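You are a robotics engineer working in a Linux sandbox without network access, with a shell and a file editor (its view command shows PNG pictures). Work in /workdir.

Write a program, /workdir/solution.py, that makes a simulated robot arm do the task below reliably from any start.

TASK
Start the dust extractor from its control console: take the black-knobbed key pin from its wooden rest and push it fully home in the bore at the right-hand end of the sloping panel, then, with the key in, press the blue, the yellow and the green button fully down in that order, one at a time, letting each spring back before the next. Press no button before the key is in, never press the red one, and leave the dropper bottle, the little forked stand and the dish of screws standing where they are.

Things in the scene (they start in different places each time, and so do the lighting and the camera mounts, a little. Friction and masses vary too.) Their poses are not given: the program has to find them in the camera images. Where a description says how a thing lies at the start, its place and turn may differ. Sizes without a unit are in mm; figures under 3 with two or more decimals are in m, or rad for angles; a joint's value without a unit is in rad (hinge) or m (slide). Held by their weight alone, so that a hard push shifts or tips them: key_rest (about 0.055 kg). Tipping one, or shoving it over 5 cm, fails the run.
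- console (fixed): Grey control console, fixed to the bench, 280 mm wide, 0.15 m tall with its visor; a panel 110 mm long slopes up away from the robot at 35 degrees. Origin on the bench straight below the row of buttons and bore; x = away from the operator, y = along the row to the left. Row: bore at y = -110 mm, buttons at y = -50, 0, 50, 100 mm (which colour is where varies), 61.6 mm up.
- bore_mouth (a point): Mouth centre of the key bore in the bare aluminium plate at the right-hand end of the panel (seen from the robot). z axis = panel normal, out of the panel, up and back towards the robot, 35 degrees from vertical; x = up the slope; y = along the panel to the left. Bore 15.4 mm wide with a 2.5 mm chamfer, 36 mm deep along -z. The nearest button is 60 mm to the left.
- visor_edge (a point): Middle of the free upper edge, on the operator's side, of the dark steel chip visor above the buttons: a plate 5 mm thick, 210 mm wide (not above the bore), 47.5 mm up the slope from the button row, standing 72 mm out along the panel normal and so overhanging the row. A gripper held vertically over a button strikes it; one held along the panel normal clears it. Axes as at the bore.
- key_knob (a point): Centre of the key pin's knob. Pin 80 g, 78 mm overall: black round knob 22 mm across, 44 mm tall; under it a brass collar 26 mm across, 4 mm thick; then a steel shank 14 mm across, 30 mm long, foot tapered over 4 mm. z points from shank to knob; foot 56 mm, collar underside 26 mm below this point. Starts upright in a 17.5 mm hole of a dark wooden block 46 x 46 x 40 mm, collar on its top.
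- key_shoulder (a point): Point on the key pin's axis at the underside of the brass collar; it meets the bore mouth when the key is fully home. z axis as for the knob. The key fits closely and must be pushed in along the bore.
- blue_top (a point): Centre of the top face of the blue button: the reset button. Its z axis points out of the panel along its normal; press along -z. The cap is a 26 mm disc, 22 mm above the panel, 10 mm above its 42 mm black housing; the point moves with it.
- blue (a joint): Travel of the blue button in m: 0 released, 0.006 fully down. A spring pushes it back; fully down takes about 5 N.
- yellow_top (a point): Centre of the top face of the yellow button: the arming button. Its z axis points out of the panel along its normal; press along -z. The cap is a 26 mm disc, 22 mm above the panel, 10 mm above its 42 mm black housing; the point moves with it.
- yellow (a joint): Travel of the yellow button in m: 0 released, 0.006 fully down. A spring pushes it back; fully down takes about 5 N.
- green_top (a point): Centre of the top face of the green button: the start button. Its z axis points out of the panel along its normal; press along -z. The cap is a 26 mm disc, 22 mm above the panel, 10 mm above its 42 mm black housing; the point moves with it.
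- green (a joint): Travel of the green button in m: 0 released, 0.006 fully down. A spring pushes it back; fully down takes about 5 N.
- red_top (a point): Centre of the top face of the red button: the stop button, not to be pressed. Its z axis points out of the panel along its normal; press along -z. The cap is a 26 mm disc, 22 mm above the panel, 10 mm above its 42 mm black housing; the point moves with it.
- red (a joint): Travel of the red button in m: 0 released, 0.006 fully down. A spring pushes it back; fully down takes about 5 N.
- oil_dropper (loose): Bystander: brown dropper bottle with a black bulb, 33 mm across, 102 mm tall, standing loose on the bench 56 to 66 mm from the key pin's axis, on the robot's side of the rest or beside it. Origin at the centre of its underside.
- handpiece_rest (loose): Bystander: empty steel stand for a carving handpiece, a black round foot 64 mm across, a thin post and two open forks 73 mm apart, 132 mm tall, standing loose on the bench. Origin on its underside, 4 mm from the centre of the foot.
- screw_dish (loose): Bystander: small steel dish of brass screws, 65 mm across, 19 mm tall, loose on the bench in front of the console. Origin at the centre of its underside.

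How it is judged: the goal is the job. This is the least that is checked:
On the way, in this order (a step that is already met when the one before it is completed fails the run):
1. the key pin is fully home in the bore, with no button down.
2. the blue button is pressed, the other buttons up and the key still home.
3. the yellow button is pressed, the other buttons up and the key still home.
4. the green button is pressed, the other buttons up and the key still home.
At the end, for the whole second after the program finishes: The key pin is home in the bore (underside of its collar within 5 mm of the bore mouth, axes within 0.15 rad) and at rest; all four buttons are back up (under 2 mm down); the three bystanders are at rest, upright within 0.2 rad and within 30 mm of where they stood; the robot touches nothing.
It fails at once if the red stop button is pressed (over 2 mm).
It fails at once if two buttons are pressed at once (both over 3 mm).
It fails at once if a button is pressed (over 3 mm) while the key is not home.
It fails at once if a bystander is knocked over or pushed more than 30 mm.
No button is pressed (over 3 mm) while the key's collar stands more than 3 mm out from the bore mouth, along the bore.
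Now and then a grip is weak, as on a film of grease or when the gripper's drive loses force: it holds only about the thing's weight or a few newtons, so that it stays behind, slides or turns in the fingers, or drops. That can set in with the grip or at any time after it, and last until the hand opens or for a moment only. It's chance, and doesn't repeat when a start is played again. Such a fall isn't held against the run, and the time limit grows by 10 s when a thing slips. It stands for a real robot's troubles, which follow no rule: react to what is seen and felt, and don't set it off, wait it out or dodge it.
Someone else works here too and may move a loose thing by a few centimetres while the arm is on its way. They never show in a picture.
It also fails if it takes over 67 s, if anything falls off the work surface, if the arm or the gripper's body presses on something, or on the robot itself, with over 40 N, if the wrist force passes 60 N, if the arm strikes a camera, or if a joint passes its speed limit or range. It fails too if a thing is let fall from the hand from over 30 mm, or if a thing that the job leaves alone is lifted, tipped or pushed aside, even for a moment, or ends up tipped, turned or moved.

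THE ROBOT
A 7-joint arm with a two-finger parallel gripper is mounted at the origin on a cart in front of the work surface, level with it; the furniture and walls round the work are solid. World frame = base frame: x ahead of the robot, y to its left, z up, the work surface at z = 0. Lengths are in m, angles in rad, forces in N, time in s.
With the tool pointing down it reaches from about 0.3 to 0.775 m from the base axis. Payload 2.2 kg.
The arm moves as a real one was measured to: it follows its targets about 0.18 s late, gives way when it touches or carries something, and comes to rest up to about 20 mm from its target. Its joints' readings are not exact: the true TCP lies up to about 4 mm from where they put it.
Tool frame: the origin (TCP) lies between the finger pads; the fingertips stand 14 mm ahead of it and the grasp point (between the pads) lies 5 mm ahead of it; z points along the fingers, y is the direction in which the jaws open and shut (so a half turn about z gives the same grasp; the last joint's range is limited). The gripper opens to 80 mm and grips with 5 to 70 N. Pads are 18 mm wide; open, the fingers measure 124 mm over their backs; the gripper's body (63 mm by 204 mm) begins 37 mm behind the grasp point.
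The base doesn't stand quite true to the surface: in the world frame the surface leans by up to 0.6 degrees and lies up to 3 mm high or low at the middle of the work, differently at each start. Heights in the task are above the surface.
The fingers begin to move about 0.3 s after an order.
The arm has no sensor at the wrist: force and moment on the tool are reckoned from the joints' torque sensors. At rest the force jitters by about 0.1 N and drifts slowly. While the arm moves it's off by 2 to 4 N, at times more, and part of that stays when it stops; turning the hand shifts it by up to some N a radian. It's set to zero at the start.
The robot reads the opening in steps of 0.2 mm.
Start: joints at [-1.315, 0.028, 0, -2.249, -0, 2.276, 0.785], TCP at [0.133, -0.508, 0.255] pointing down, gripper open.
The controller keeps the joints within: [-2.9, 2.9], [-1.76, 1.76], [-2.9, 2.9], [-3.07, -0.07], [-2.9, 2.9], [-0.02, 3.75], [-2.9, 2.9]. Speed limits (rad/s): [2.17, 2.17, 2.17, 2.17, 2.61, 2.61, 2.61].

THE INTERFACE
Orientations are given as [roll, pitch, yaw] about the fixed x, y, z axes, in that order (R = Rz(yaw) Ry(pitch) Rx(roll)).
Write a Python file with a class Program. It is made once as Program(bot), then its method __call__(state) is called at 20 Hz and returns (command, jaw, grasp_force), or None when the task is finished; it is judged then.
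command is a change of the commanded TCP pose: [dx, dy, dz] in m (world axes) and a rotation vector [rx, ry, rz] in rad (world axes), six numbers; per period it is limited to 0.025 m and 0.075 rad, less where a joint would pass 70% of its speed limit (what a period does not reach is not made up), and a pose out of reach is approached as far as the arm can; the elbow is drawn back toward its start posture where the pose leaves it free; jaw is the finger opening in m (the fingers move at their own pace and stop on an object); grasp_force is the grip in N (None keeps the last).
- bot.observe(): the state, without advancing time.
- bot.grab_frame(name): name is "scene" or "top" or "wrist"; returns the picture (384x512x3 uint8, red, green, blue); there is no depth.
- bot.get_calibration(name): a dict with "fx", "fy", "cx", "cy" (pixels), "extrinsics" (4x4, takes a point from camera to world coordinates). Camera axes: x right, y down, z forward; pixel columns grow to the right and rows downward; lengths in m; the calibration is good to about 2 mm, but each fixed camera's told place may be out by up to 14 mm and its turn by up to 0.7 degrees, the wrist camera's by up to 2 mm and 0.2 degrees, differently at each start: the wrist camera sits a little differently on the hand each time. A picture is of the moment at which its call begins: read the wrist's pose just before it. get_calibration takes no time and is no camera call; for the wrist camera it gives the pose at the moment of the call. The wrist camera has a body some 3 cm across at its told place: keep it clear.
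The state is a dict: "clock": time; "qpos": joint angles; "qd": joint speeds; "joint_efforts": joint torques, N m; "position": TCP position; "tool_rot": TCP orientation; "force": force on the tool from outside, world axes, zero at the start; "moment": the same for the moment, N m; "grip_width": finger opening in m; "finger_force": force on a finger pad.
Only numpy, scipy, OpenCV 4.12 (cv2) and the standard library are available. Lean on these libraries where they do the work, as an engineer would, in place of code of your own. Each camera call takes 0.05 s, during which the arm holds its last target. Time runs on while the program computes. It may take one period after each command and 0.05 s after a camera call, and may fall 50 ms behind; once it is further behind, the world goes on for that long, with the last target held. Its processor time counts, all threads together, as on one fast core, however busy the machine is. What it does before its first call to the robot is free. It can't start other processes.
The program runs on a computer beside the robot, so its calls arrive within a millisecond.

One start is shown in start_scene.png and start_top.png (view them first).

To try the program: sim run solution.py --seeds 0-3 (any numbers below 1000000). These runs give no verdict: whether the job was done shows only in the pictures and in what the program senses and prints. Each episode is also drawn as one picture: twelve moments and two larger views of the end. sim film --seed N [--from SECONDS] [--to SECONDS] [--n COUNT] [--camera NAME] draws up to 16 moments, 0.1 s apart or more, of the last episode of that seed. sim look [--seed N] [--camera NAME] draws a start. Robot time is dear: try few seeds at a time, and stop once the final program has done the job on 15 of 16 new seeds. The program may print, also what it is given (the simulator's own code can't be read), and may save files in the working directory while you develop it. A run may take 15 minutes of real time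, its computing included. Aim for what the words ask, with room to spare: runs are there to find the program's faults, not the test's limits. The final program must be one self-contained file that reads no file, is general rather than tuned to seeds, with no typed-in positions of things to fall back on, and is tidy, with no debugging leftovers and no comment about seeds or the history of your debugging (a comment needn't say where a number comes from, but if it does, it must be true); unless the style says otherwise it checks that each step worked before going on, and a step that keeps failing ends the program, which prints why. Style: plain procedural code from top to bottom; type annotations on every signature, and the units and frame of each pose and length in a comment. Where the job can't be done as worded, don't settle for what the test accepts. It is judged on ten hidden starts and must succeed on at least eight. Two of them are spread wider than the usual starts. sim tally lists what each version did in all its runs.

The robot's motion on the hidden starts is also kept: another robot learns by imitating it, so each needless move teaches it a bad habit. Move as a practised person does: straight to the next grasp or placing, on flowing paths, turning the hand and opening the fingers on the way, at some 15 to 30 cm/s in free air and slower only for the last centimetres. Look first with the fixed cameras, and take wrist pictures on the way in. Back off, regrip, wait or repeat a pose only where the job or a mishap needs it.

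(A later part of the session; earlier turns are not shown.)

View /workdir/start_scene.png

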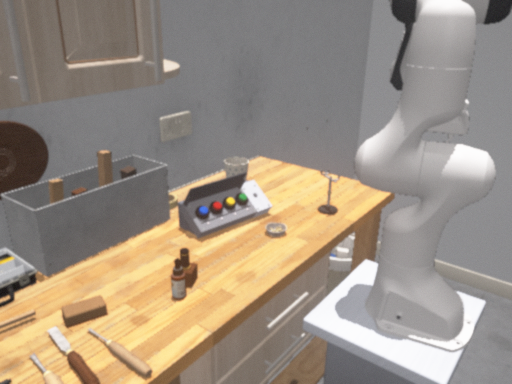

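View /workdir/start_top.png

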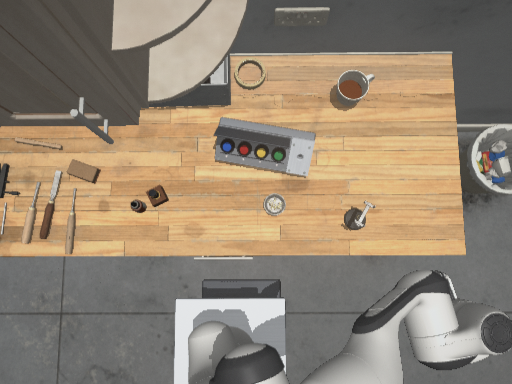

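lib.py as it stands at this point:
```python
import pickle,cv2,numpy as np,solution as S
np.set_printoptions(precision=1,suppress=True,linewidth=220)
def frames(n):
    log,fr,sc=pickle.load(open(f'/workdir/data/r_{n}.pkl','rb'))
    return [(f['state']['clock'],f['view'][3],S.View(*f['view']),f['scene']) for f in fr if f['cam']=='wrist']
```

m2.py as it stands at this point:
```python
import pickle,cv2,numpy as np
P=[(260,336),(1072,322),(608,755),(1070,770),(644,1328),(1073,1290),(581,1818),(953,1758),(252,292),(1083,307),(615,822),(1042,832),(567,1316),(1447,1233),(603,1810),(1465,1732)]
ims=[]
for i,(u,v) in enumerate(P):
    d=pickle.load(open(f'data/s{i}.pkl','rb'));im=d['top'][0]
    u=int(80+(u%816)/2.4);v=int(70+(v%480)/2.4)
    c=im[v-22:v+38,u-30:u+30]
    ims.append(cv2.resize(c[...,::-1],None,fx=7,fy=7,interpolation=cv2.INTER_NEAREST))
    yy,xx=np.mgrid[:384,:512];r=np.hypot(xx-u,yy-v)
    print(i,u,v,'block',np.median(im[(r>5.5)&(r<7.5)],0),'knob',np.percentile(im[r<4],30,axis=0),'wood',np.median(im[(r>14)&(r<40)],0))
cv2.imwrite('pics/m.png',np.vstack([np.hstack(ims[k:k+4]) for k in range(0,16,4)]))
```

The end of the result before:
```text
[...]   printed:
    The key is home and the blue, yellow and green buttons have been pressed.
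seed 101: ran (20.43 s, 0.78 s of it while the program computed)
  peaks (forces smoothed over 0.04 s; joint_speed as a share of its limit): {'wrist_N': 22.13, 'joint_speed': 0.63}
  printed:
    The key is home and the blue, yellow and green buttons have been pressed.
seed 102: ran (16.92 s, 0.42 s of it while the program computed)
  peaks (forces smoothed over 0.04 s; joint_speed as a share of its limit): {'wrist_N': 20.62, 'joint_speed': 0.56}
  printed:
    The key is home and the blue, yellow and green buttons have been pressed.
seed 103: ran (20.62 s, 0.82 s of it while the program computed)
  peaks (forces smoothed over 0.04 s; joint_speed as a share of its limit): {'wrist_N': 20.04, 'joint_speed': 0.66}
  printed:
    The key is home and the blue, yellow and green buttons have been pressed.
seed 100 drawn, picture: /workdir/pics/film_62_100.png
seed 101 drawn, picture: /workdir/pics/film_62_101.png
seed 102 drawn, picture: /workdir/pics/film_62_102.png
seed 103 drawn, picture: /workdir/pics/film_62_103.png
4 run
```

```bash
cd /workdir && sim run solution.py --seeds 104-107; sim run solution.py --seeds 108-111; cat > ends.py <<'E'
import cv2,glob,sys,numpy as np
ims=[]
for s in sys.argv[1:]:
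    im=cv2.imread(sorted(glob.glob(f'pics/film_*_{s}.png'))[-1]);e=cv2.resize(np.hstack([im[675:],cv2.resize(im[:225,:300],(600,450))]),None,fx=.55,fy=.55,interpolation=cv2.INTER_AREA);cv2.putText(e,s,(5,40),0,.8,(0,0,255),2);ims.append(e)
cv2.imwrite('pics/m.png',np.vstack([np.hstack(ims[k:k+2]) for k in range(0,len(ims),2)]))
E
python ends.py 100 101 102 103 104 105 106 107 108 109 110 111
```

View /workdir/pics/m.png

```text
seed 104: ran (17.7 s, 0.85 s of it while the program computed)
  peaks (forces smoothed over 0.04 s; joint_speed as a share of its limit): {'wrist_N': 19.42, 'joint_speed': 0.45}
  printed:
    The key is home and the blue, yellow and green buttons have been pressed.
seed 105: ran (21.79 s, 1.29 s of it while the program computed)
  peaks (forces smoothed over 0.04 s; joint_speed as a share of its limit): {'wrist_N': 21.47, 'joint_speed': 0.64}
  printed:
    The key is home and the blue, yellow and green buttons have been pressed.
seed 106: ran (18.37 s, 1.27 s of it while the program computed)
  peaks (forces smoothed over 0.04 s; joint_speed as a share of its limit): {'wrist_N': 21.7, 'joint_speed': 0.57}
  printed:
    The key is home and the blue, yellow and green buttons have been pressed.
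seed 107: ran (18.87 s, 1.18 s of it while the program computed)
  peaks (forces smoothed over 0.04 s; joint_speed as a share of its limit): {'wrist_N': 23.1, 'joint_speed': 0.62}
  printed:
    The key is home and the blue, yellow and green buttons have been pressed.
seed 104 drawn, picture: /workdir/pics/film_66_104.png
seed 105 drawn, picture: /workdir/pics/film_66_105.png
seed 106 drawn, picture: /workdir/pics/film_66_106.png
seed 107 drawn, picture: /workdir/pics/film_66_107.png
4 run
seed 108: ran (21.31 s, 1.26 s of it while the program computed)
  peaks (forces smoothed over 0.04 s; joint_speed as a share of its limit): {'wrist_N': 18.2, 'joint_speed': 0.39}
  printed:
    The grip on the key is failing; putting it back to grip it again.
    The key is out of the hand; found it at the rest.
    The key is home and the blue, yellow and green buttons have been pressed.
seed 109: ran (20.56 s, 1.11 s of it while the program computed)
  peaks (forces smoothed over 0.04 s; joint_speed as a share of its limit): {'wrist_N': 22.14, 'joint_speed': 0.65}
  printed:
    The key is home and the blue, yellow and green buttons have been pressed.
seed 110: ran (20.54 s, 1.24 s of it while the program computed)
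  peaks (forces smoothed over 0.04 s; joint_speed as a share of its limit): {'wrist_N': 19.5, 'joint_speed': 0.57}
  printed:
    The key is home and the blue, yellow and green buttons have been pressed.
seed 111: ran (18.61 s, 1.16 s of it while the program computed)
  peaks (forces smoothed over 0.04 s; joint_speed as a share of its limit): {'wrist_N': 24.97, 'joint_speed': 0.63}
  printed:
    The key is home and the blue, yellow and green buttons have been pressed.
seed 108 drawn, picture: /workdir/pics/film_70_108.png
seed 109 drawn, picture: /workdir/pics/film_70_109.png
seed 110 drawn, picture: /workdir/pics/film_70_110.png
seed 111 drawn, picture: /workdir/pics/film_70_111.png
4 run
```

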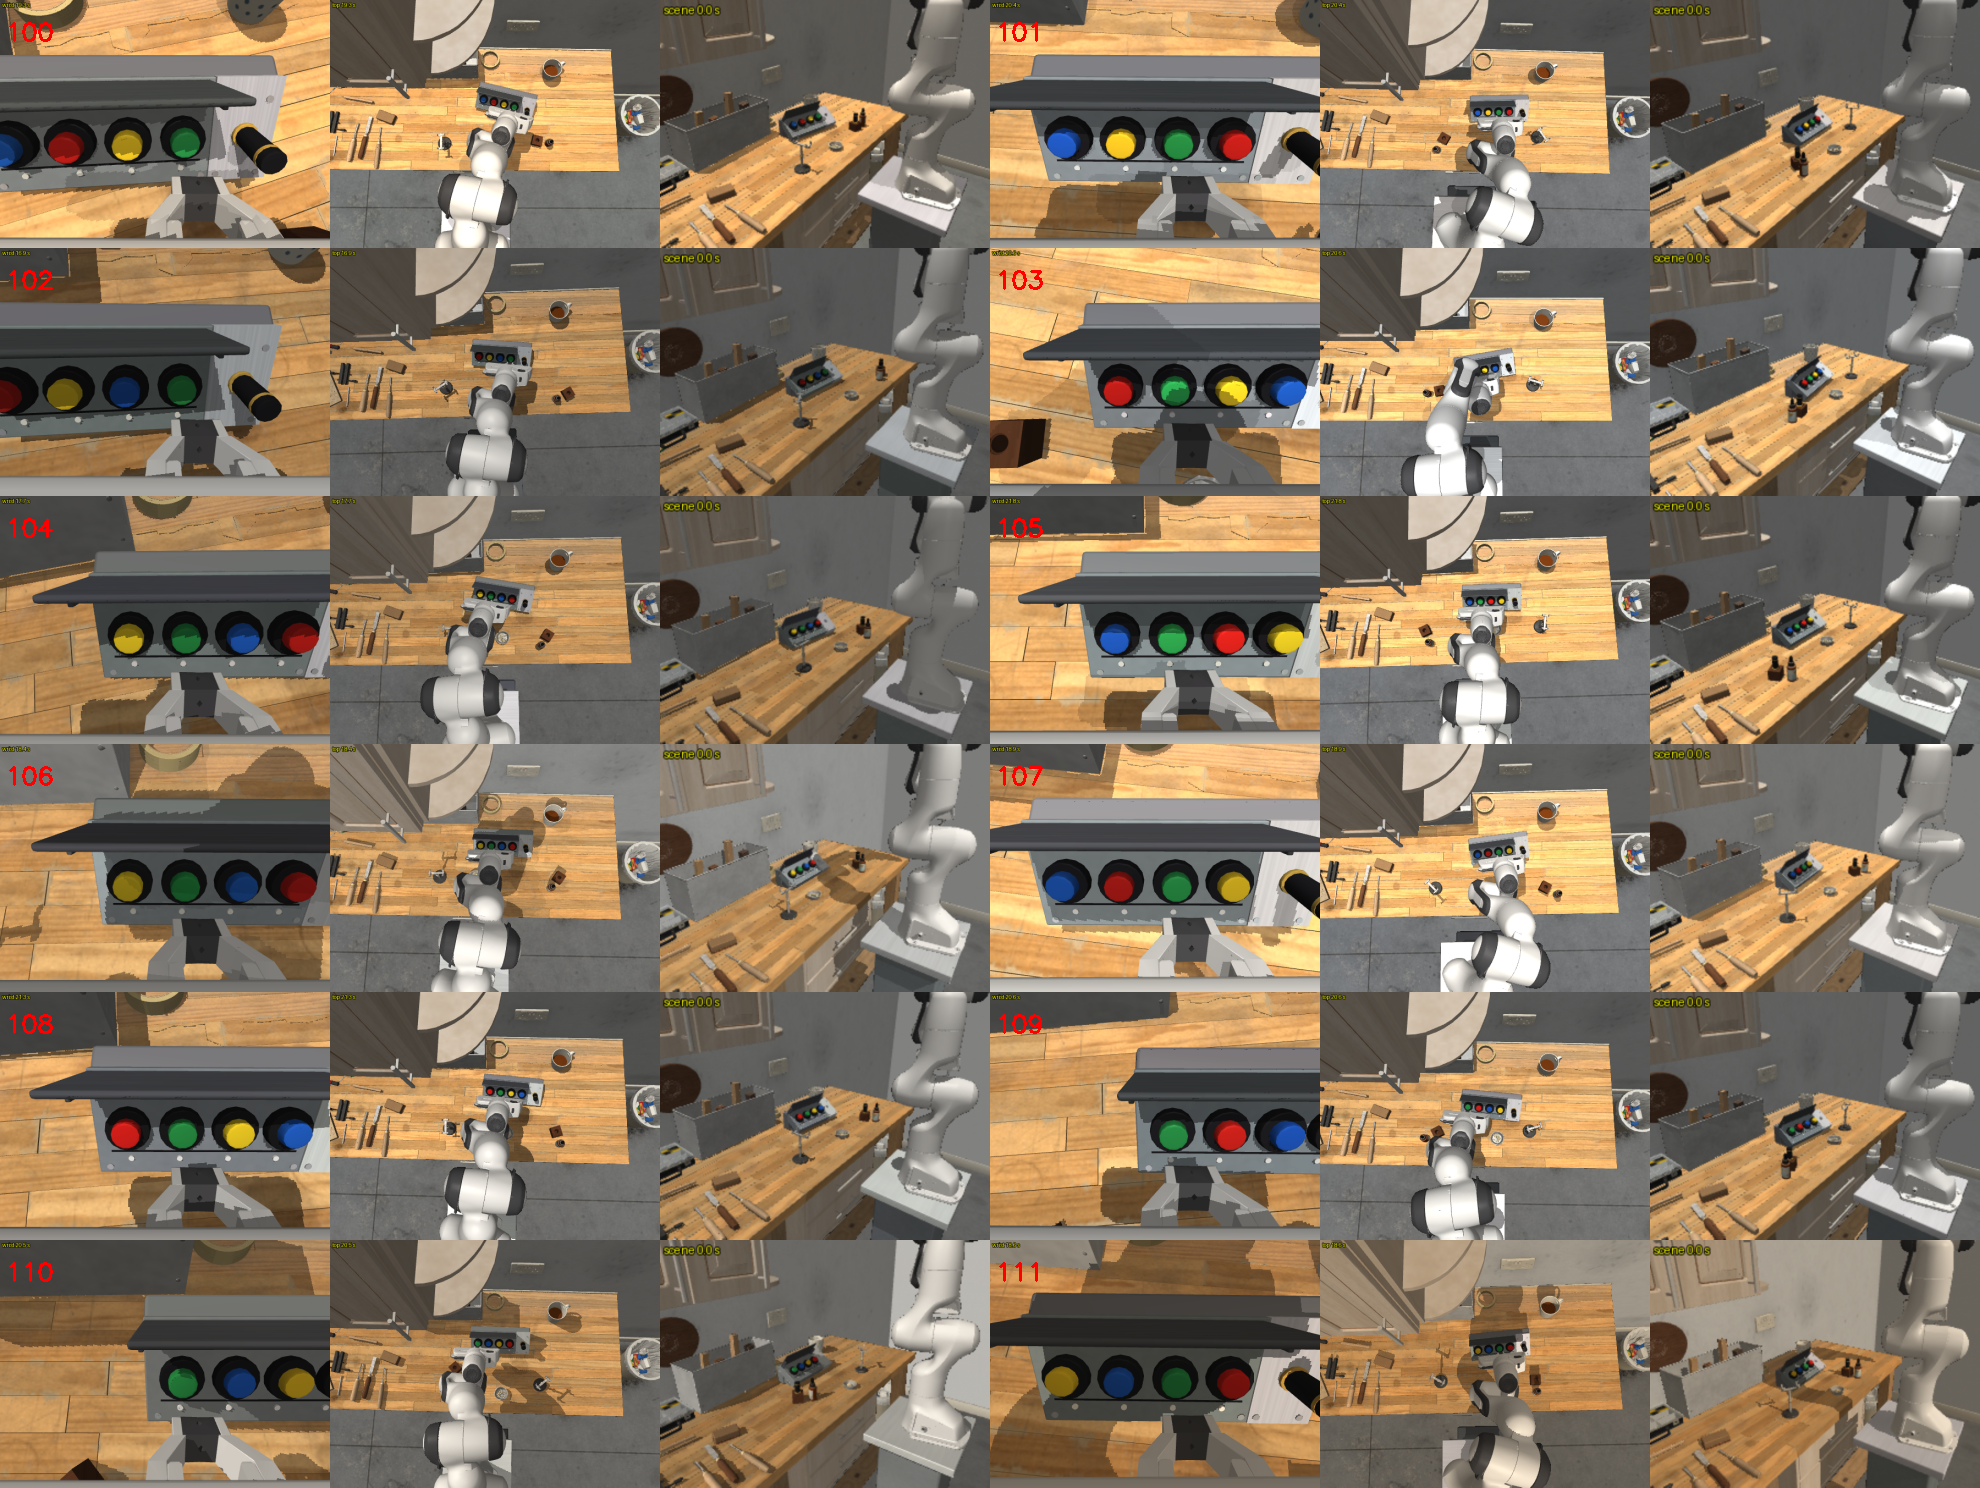

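```bash
cd /workdir && sim run solution.py --seeds 112-115; python ends.py 112 113 114 115; sim tally | tail -3
```

View /workdir/pics/m.png

```text
seed 112: stopped at 3.83 s: the arm or the gripper's body pressed on something with over 40 N (arm wrist2 on wall_cabinets_c19) (3.83 s, 0.24 s of it while the program computed)
  peaks (forces smoothed over 0.04 s; joint_speed as a share of its limit): {'wrist_N': 6.34, 'joint_speed': 0.23}
seed 113: ran (20.75 s, 0.9 s of it while the program computed)
  peaks (forces smoothed over 0.04 s; joint_speed as a share of its limit): {'wrist_N': 20.99, 'joint_speed': 0.64}
  printed:
    The key is home and the blue, yellow and green buttons have been pressed.
seed 114: ran (21.35 s, 1.4 s of it while the program computed)
  peaks (forces smoothed over 0.04 s; joint_speed as a share of its limit): {'wrist_N': 22.2, 'joint_speed': 0.64}
  printed:
    The key is home and the blue, yellow and green buttons have been pressed.
seed 115: ran (21.73 s, 0.98 s of it while the program computed)
  peaks (forces smoothed over 0.04 s; joint_speed as a share of its limit): {'wrist_N': 21.69, 'joint_speed': 0.63}
  printed:
    The blue button stopped 3 mm short; pressing again.
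    The key is home and the blue, yellow and green buttons have been pressed.
seed 112 drawn, picture: /workdir/pics/film_74_112.png
seed 113 drawn, picture: /workdir/pics/film_74_113.png
seed 114 drawn, picture: /workdir/pics/film_74_114.png
seed 115 drawn, picture: /workdir/pics/film_74_115.png
4 run
version 8, probe.py: 2 runs, on seeds 18,25; peak wrist force 2 N, highest fall 1 mm, largest shift of a thing to be left alone 2 mm
version 9, fault.py: 4 runs, on seeds 17,21,32-33; peak wrist force 22 N, highest fall 98 mm, largest shift of a thing to be left alone 4 mm
version 10, solution.py as it stands: 16 runs, on seeds 100-115; peak wrist force 25 N, highest fall 0 mm, largest shift of a thing to be left alone 3 mm
```

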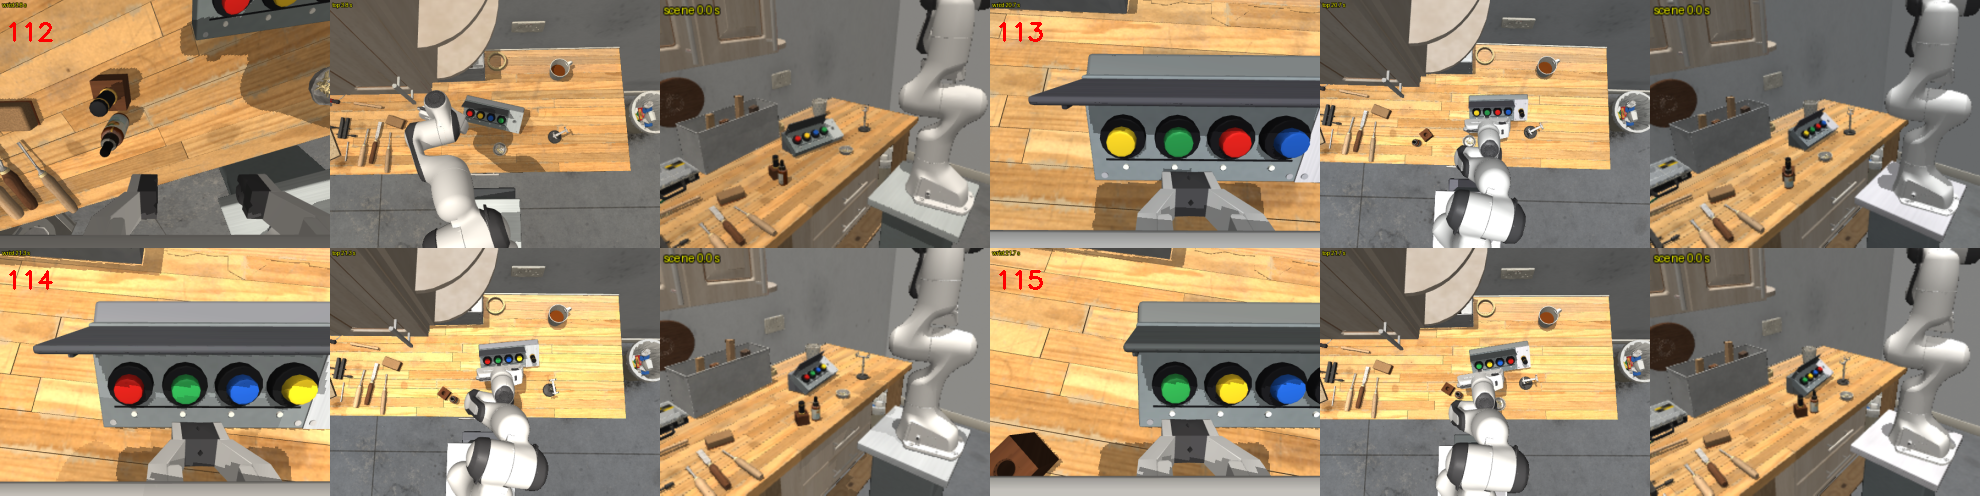

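View /workdir/pics/film_74_112.png

```bash
cd /workdir && python - <<'E'
from lib import *
d=pickle.load(open('data/s3.pkl','rb'));print(d.keys())
for k in('top','scene'):print(k,d[k][1])
cv2.imwrite('pics/m.png',np.hstack([cv2.resize((255*(d[k][0][...,::-1]/255)**.7).astype(np.uint8),None,fx=2,fy=2,interpolation=cv2.INTER_CUBIC) for k in('top','scene')]))
E
```

View /workdir/pics/m.png

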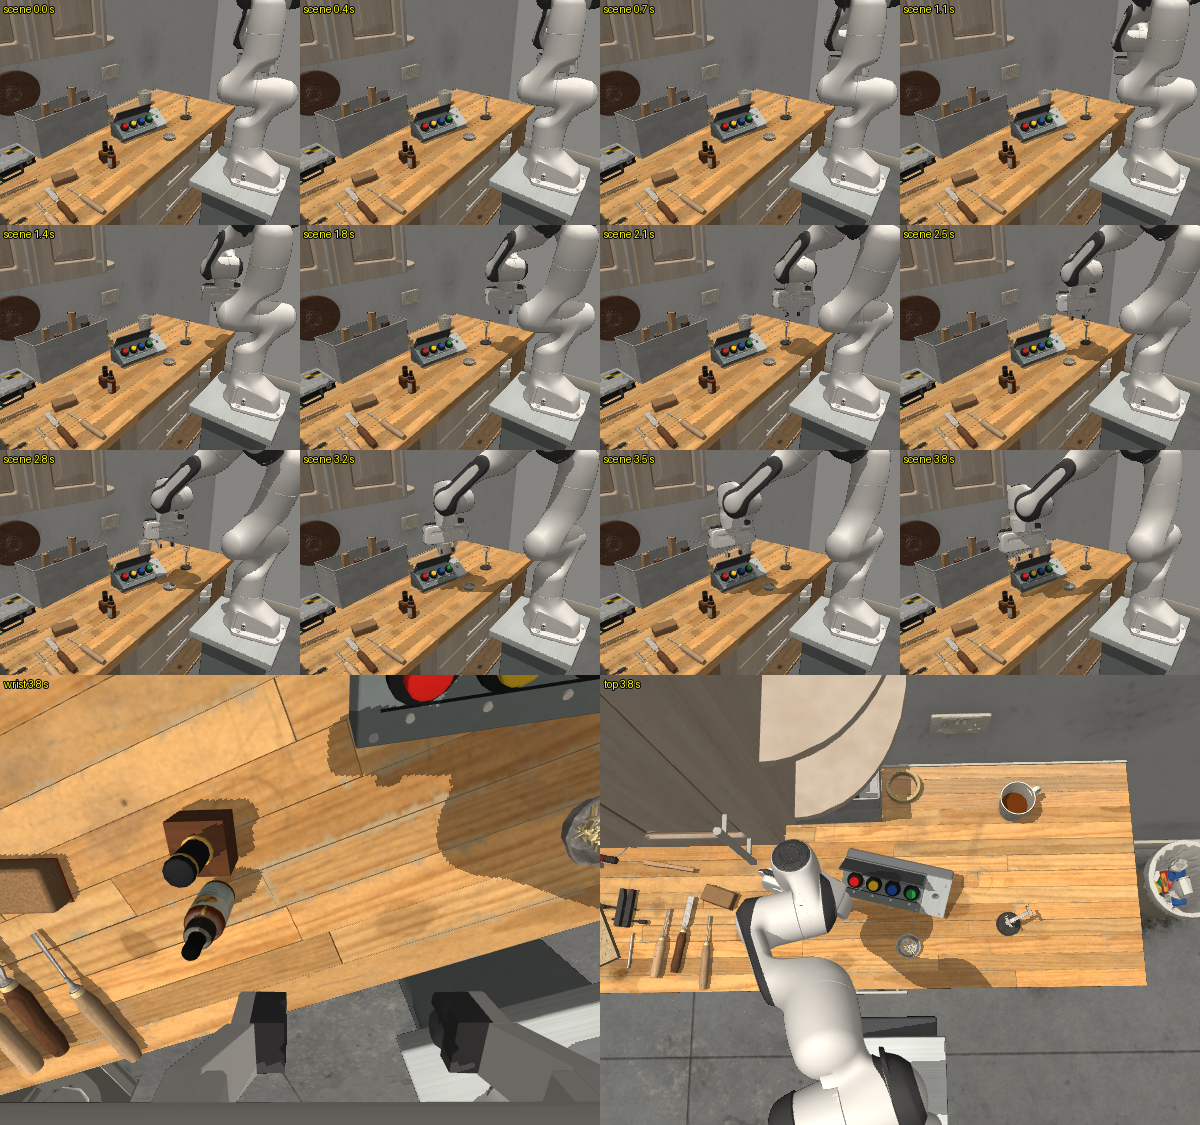

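```text
dict_keys(['state', 'top', 'scene', 'wrist'])
top {'fx': 473.18289276489634, 'fy': 473.18289276489634, 'cx': 253.43142828628885, 'cy': 184.75958918508326, 'extrinsics': array([[-0. , -1. ,  0.2,  0.3],
       [-1. ,  0. ,  0. , -0.1],
       [-0. , -0.2, -1. ,  1.4],
       [ 0. ,  0. ,  0. ,  1. ]])}
scene {'fx': 451.1539992606651, 'fy': 451.1539992606651, 'cx': 252.2031454568984, 'cy': 196.1057587485673, 'extrinsics': array([[-0.8, -0.2,  0.6, -0.2],
       [-0.6,  0.3, -0.7,  0.9],
       [ 0. , -0.9, -0.4,  0.6],
       [ 0. ,  0. ,  0. ,  1. ]])}
```

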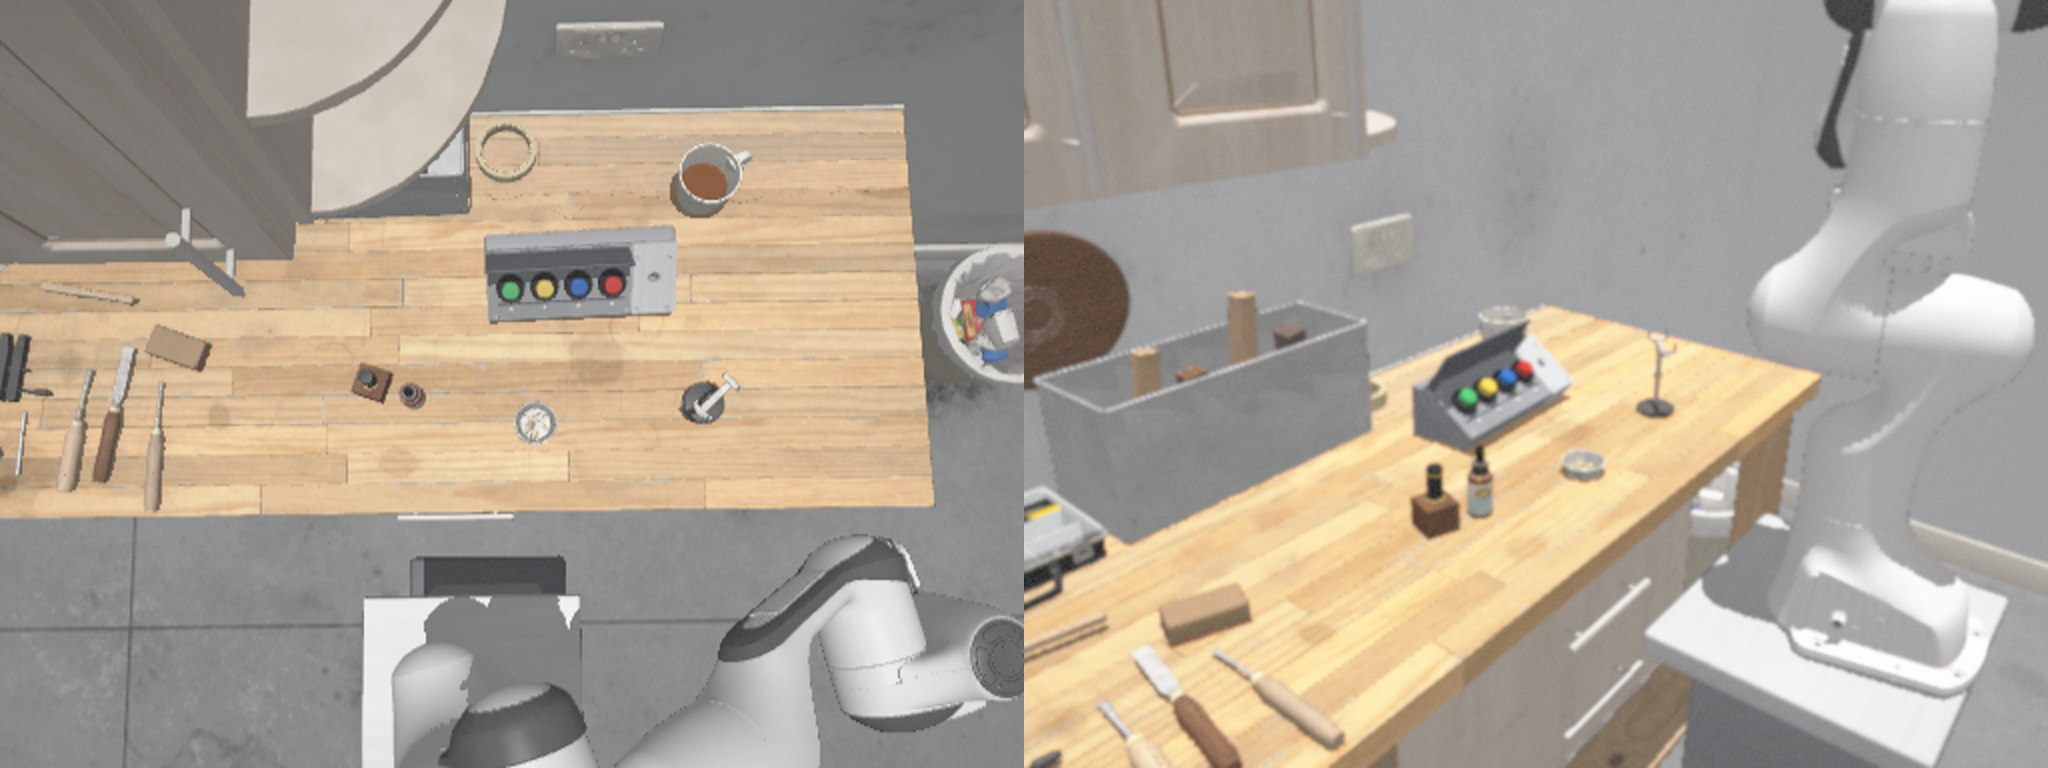

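```bash
cd /workdir && python - <<'E'
from lib import *
np.set_printoptions(precision=3)
d=pickle.load(open('data/s3.pkl','rb'))
def ray(k,p):
    c=d[k][1];E=c['extrinsics'];p=(np.array(p)+.5)/2-.5;r=E[:3,:3]@[(p[0]-c['cx'])/c['fx'],(p[1]-c['cy'])/c['fy'],1];return E[:3,3],r/np.linalg.norm(r)
def tri(a,b):
    (o1,r1),(o2,r2)=ray('top',a),ray('scene',b);t=np.linalg.lstsq(np.c_[r1,-r2],o2-o1,rcond=None)[0];return o1+t[0]*r1,o2+t[1]*r2
print('corner',tri((294,259),(344,152)));print('corner2',tri((294,259),(320,156)));print('handle',tri((242,293),(71,190)))
cv2.imwrite('pics/m.png',np.hstack([cv2.resize((255*(d[k][0][y:y+130,x:x+200,::-1]/255)**.7).astype(np.uint8),None,fx=5,fy=5,interpolation=cv2.INTER_CUBIC) for k,x,y in(('top',30,40),('scene',0,0))]))
E
cat > cab.py <<'E'
from lib import *
import glob
np.set_printoptions(precision=3)
for f in sorted(glob.glob('data/r_*.pkl')):
    log,fr,sc=pickle.load(open(f,'rb'))
    if not sc or sc['rest'][1]<0:continue
    W=np.array([S.link_poses(l['state']['qpos'])[6][:3,3] for l in log]);m=W[:,1]>.08;i=np.argmax(np.where(m,W[:,0],0))
    print(f,sc['rest'][:2],'j7 origin at max x',W[i],log[i]['fn'])
E
python cab.py; cat grab.py
```

View /workdir/pics/m.png

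```text
corner (array([0.535, 0.153, 0.457]), array([0.544, 0.162, 0.462]))
corner2 (array([0.539, 0.156, 0.445]), array([0.563, 0.181, 0.458]))
handle (array([0.523, 0.235, 0.36 ]), array([0.639, 0.431, 0.445]))
data/r_345_246.pkl [0.361 0.239] j7 origin at max x [0.395 0.255 0.308] insert_key
data/r_388_197.pkl [0.394 0.21 ] j7 origin at max x [0.435 0.214 0.321] seat_key/lift_key
data/r_399_170.pkl [0.415 0.17 ] j7 origin at max x [0.453 0.164 0.313] insert_key
data/r_430_132.pkl [0.429 0.133] j7 origin at max x [0.469 0.128 0.326] seat_key/lift_key
data/r_433_159.pkl [0.438 0.169] j7 origin at max x [0.479 0.167 0.312] insert_key
data/r_436_226.pkl [0.426 0.211] j7 origin at max x [0.461 0.197 0.316] insert_key
data/r_442_213.pkl [0.427 0.196] j7 origin at max x [0.467 0.205 0.32 ] seat_key/lift_key
data/r_448_129.pkl [0.45  0.101] j7 origin at max x [0.492 0.104 0.334] seat_key/put_back_key/feed_key
data/r_458_214.pkl [0.452 0.223] j7 origin at max x [0.49  0.216 0.281] seat_key/put_back_key/feed_key/let_go
data/r_483_126.pkl [0.48  0.134] j7 origin at max x [0.514 0.121 0.316] insert_key
import numpy as np, pickle, os, time
class Program:
    def __init__(s,bot):
        d={'state':bot.observe()}
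        for n in ('top','scene','wrist'):
            d[n]=(bot.grab_frame(n),bot.get_calibration(n))
        k=len([f for f in os.listdir('/workdir/data') if f.startswith('start')])
        pickle.dump(d,open('/workdir/data/start%02d_%d.pkl'%(k,os.getpid()),'wb'))
        print(k,os.getpid())
        if k==0:
            np.set_printoptions(precision=4,suppress=True)
            print(d['state']); 
            for n in ('top','scene','wrist'): print(n,d[n][1])
    def __call__(s,st): return None
```

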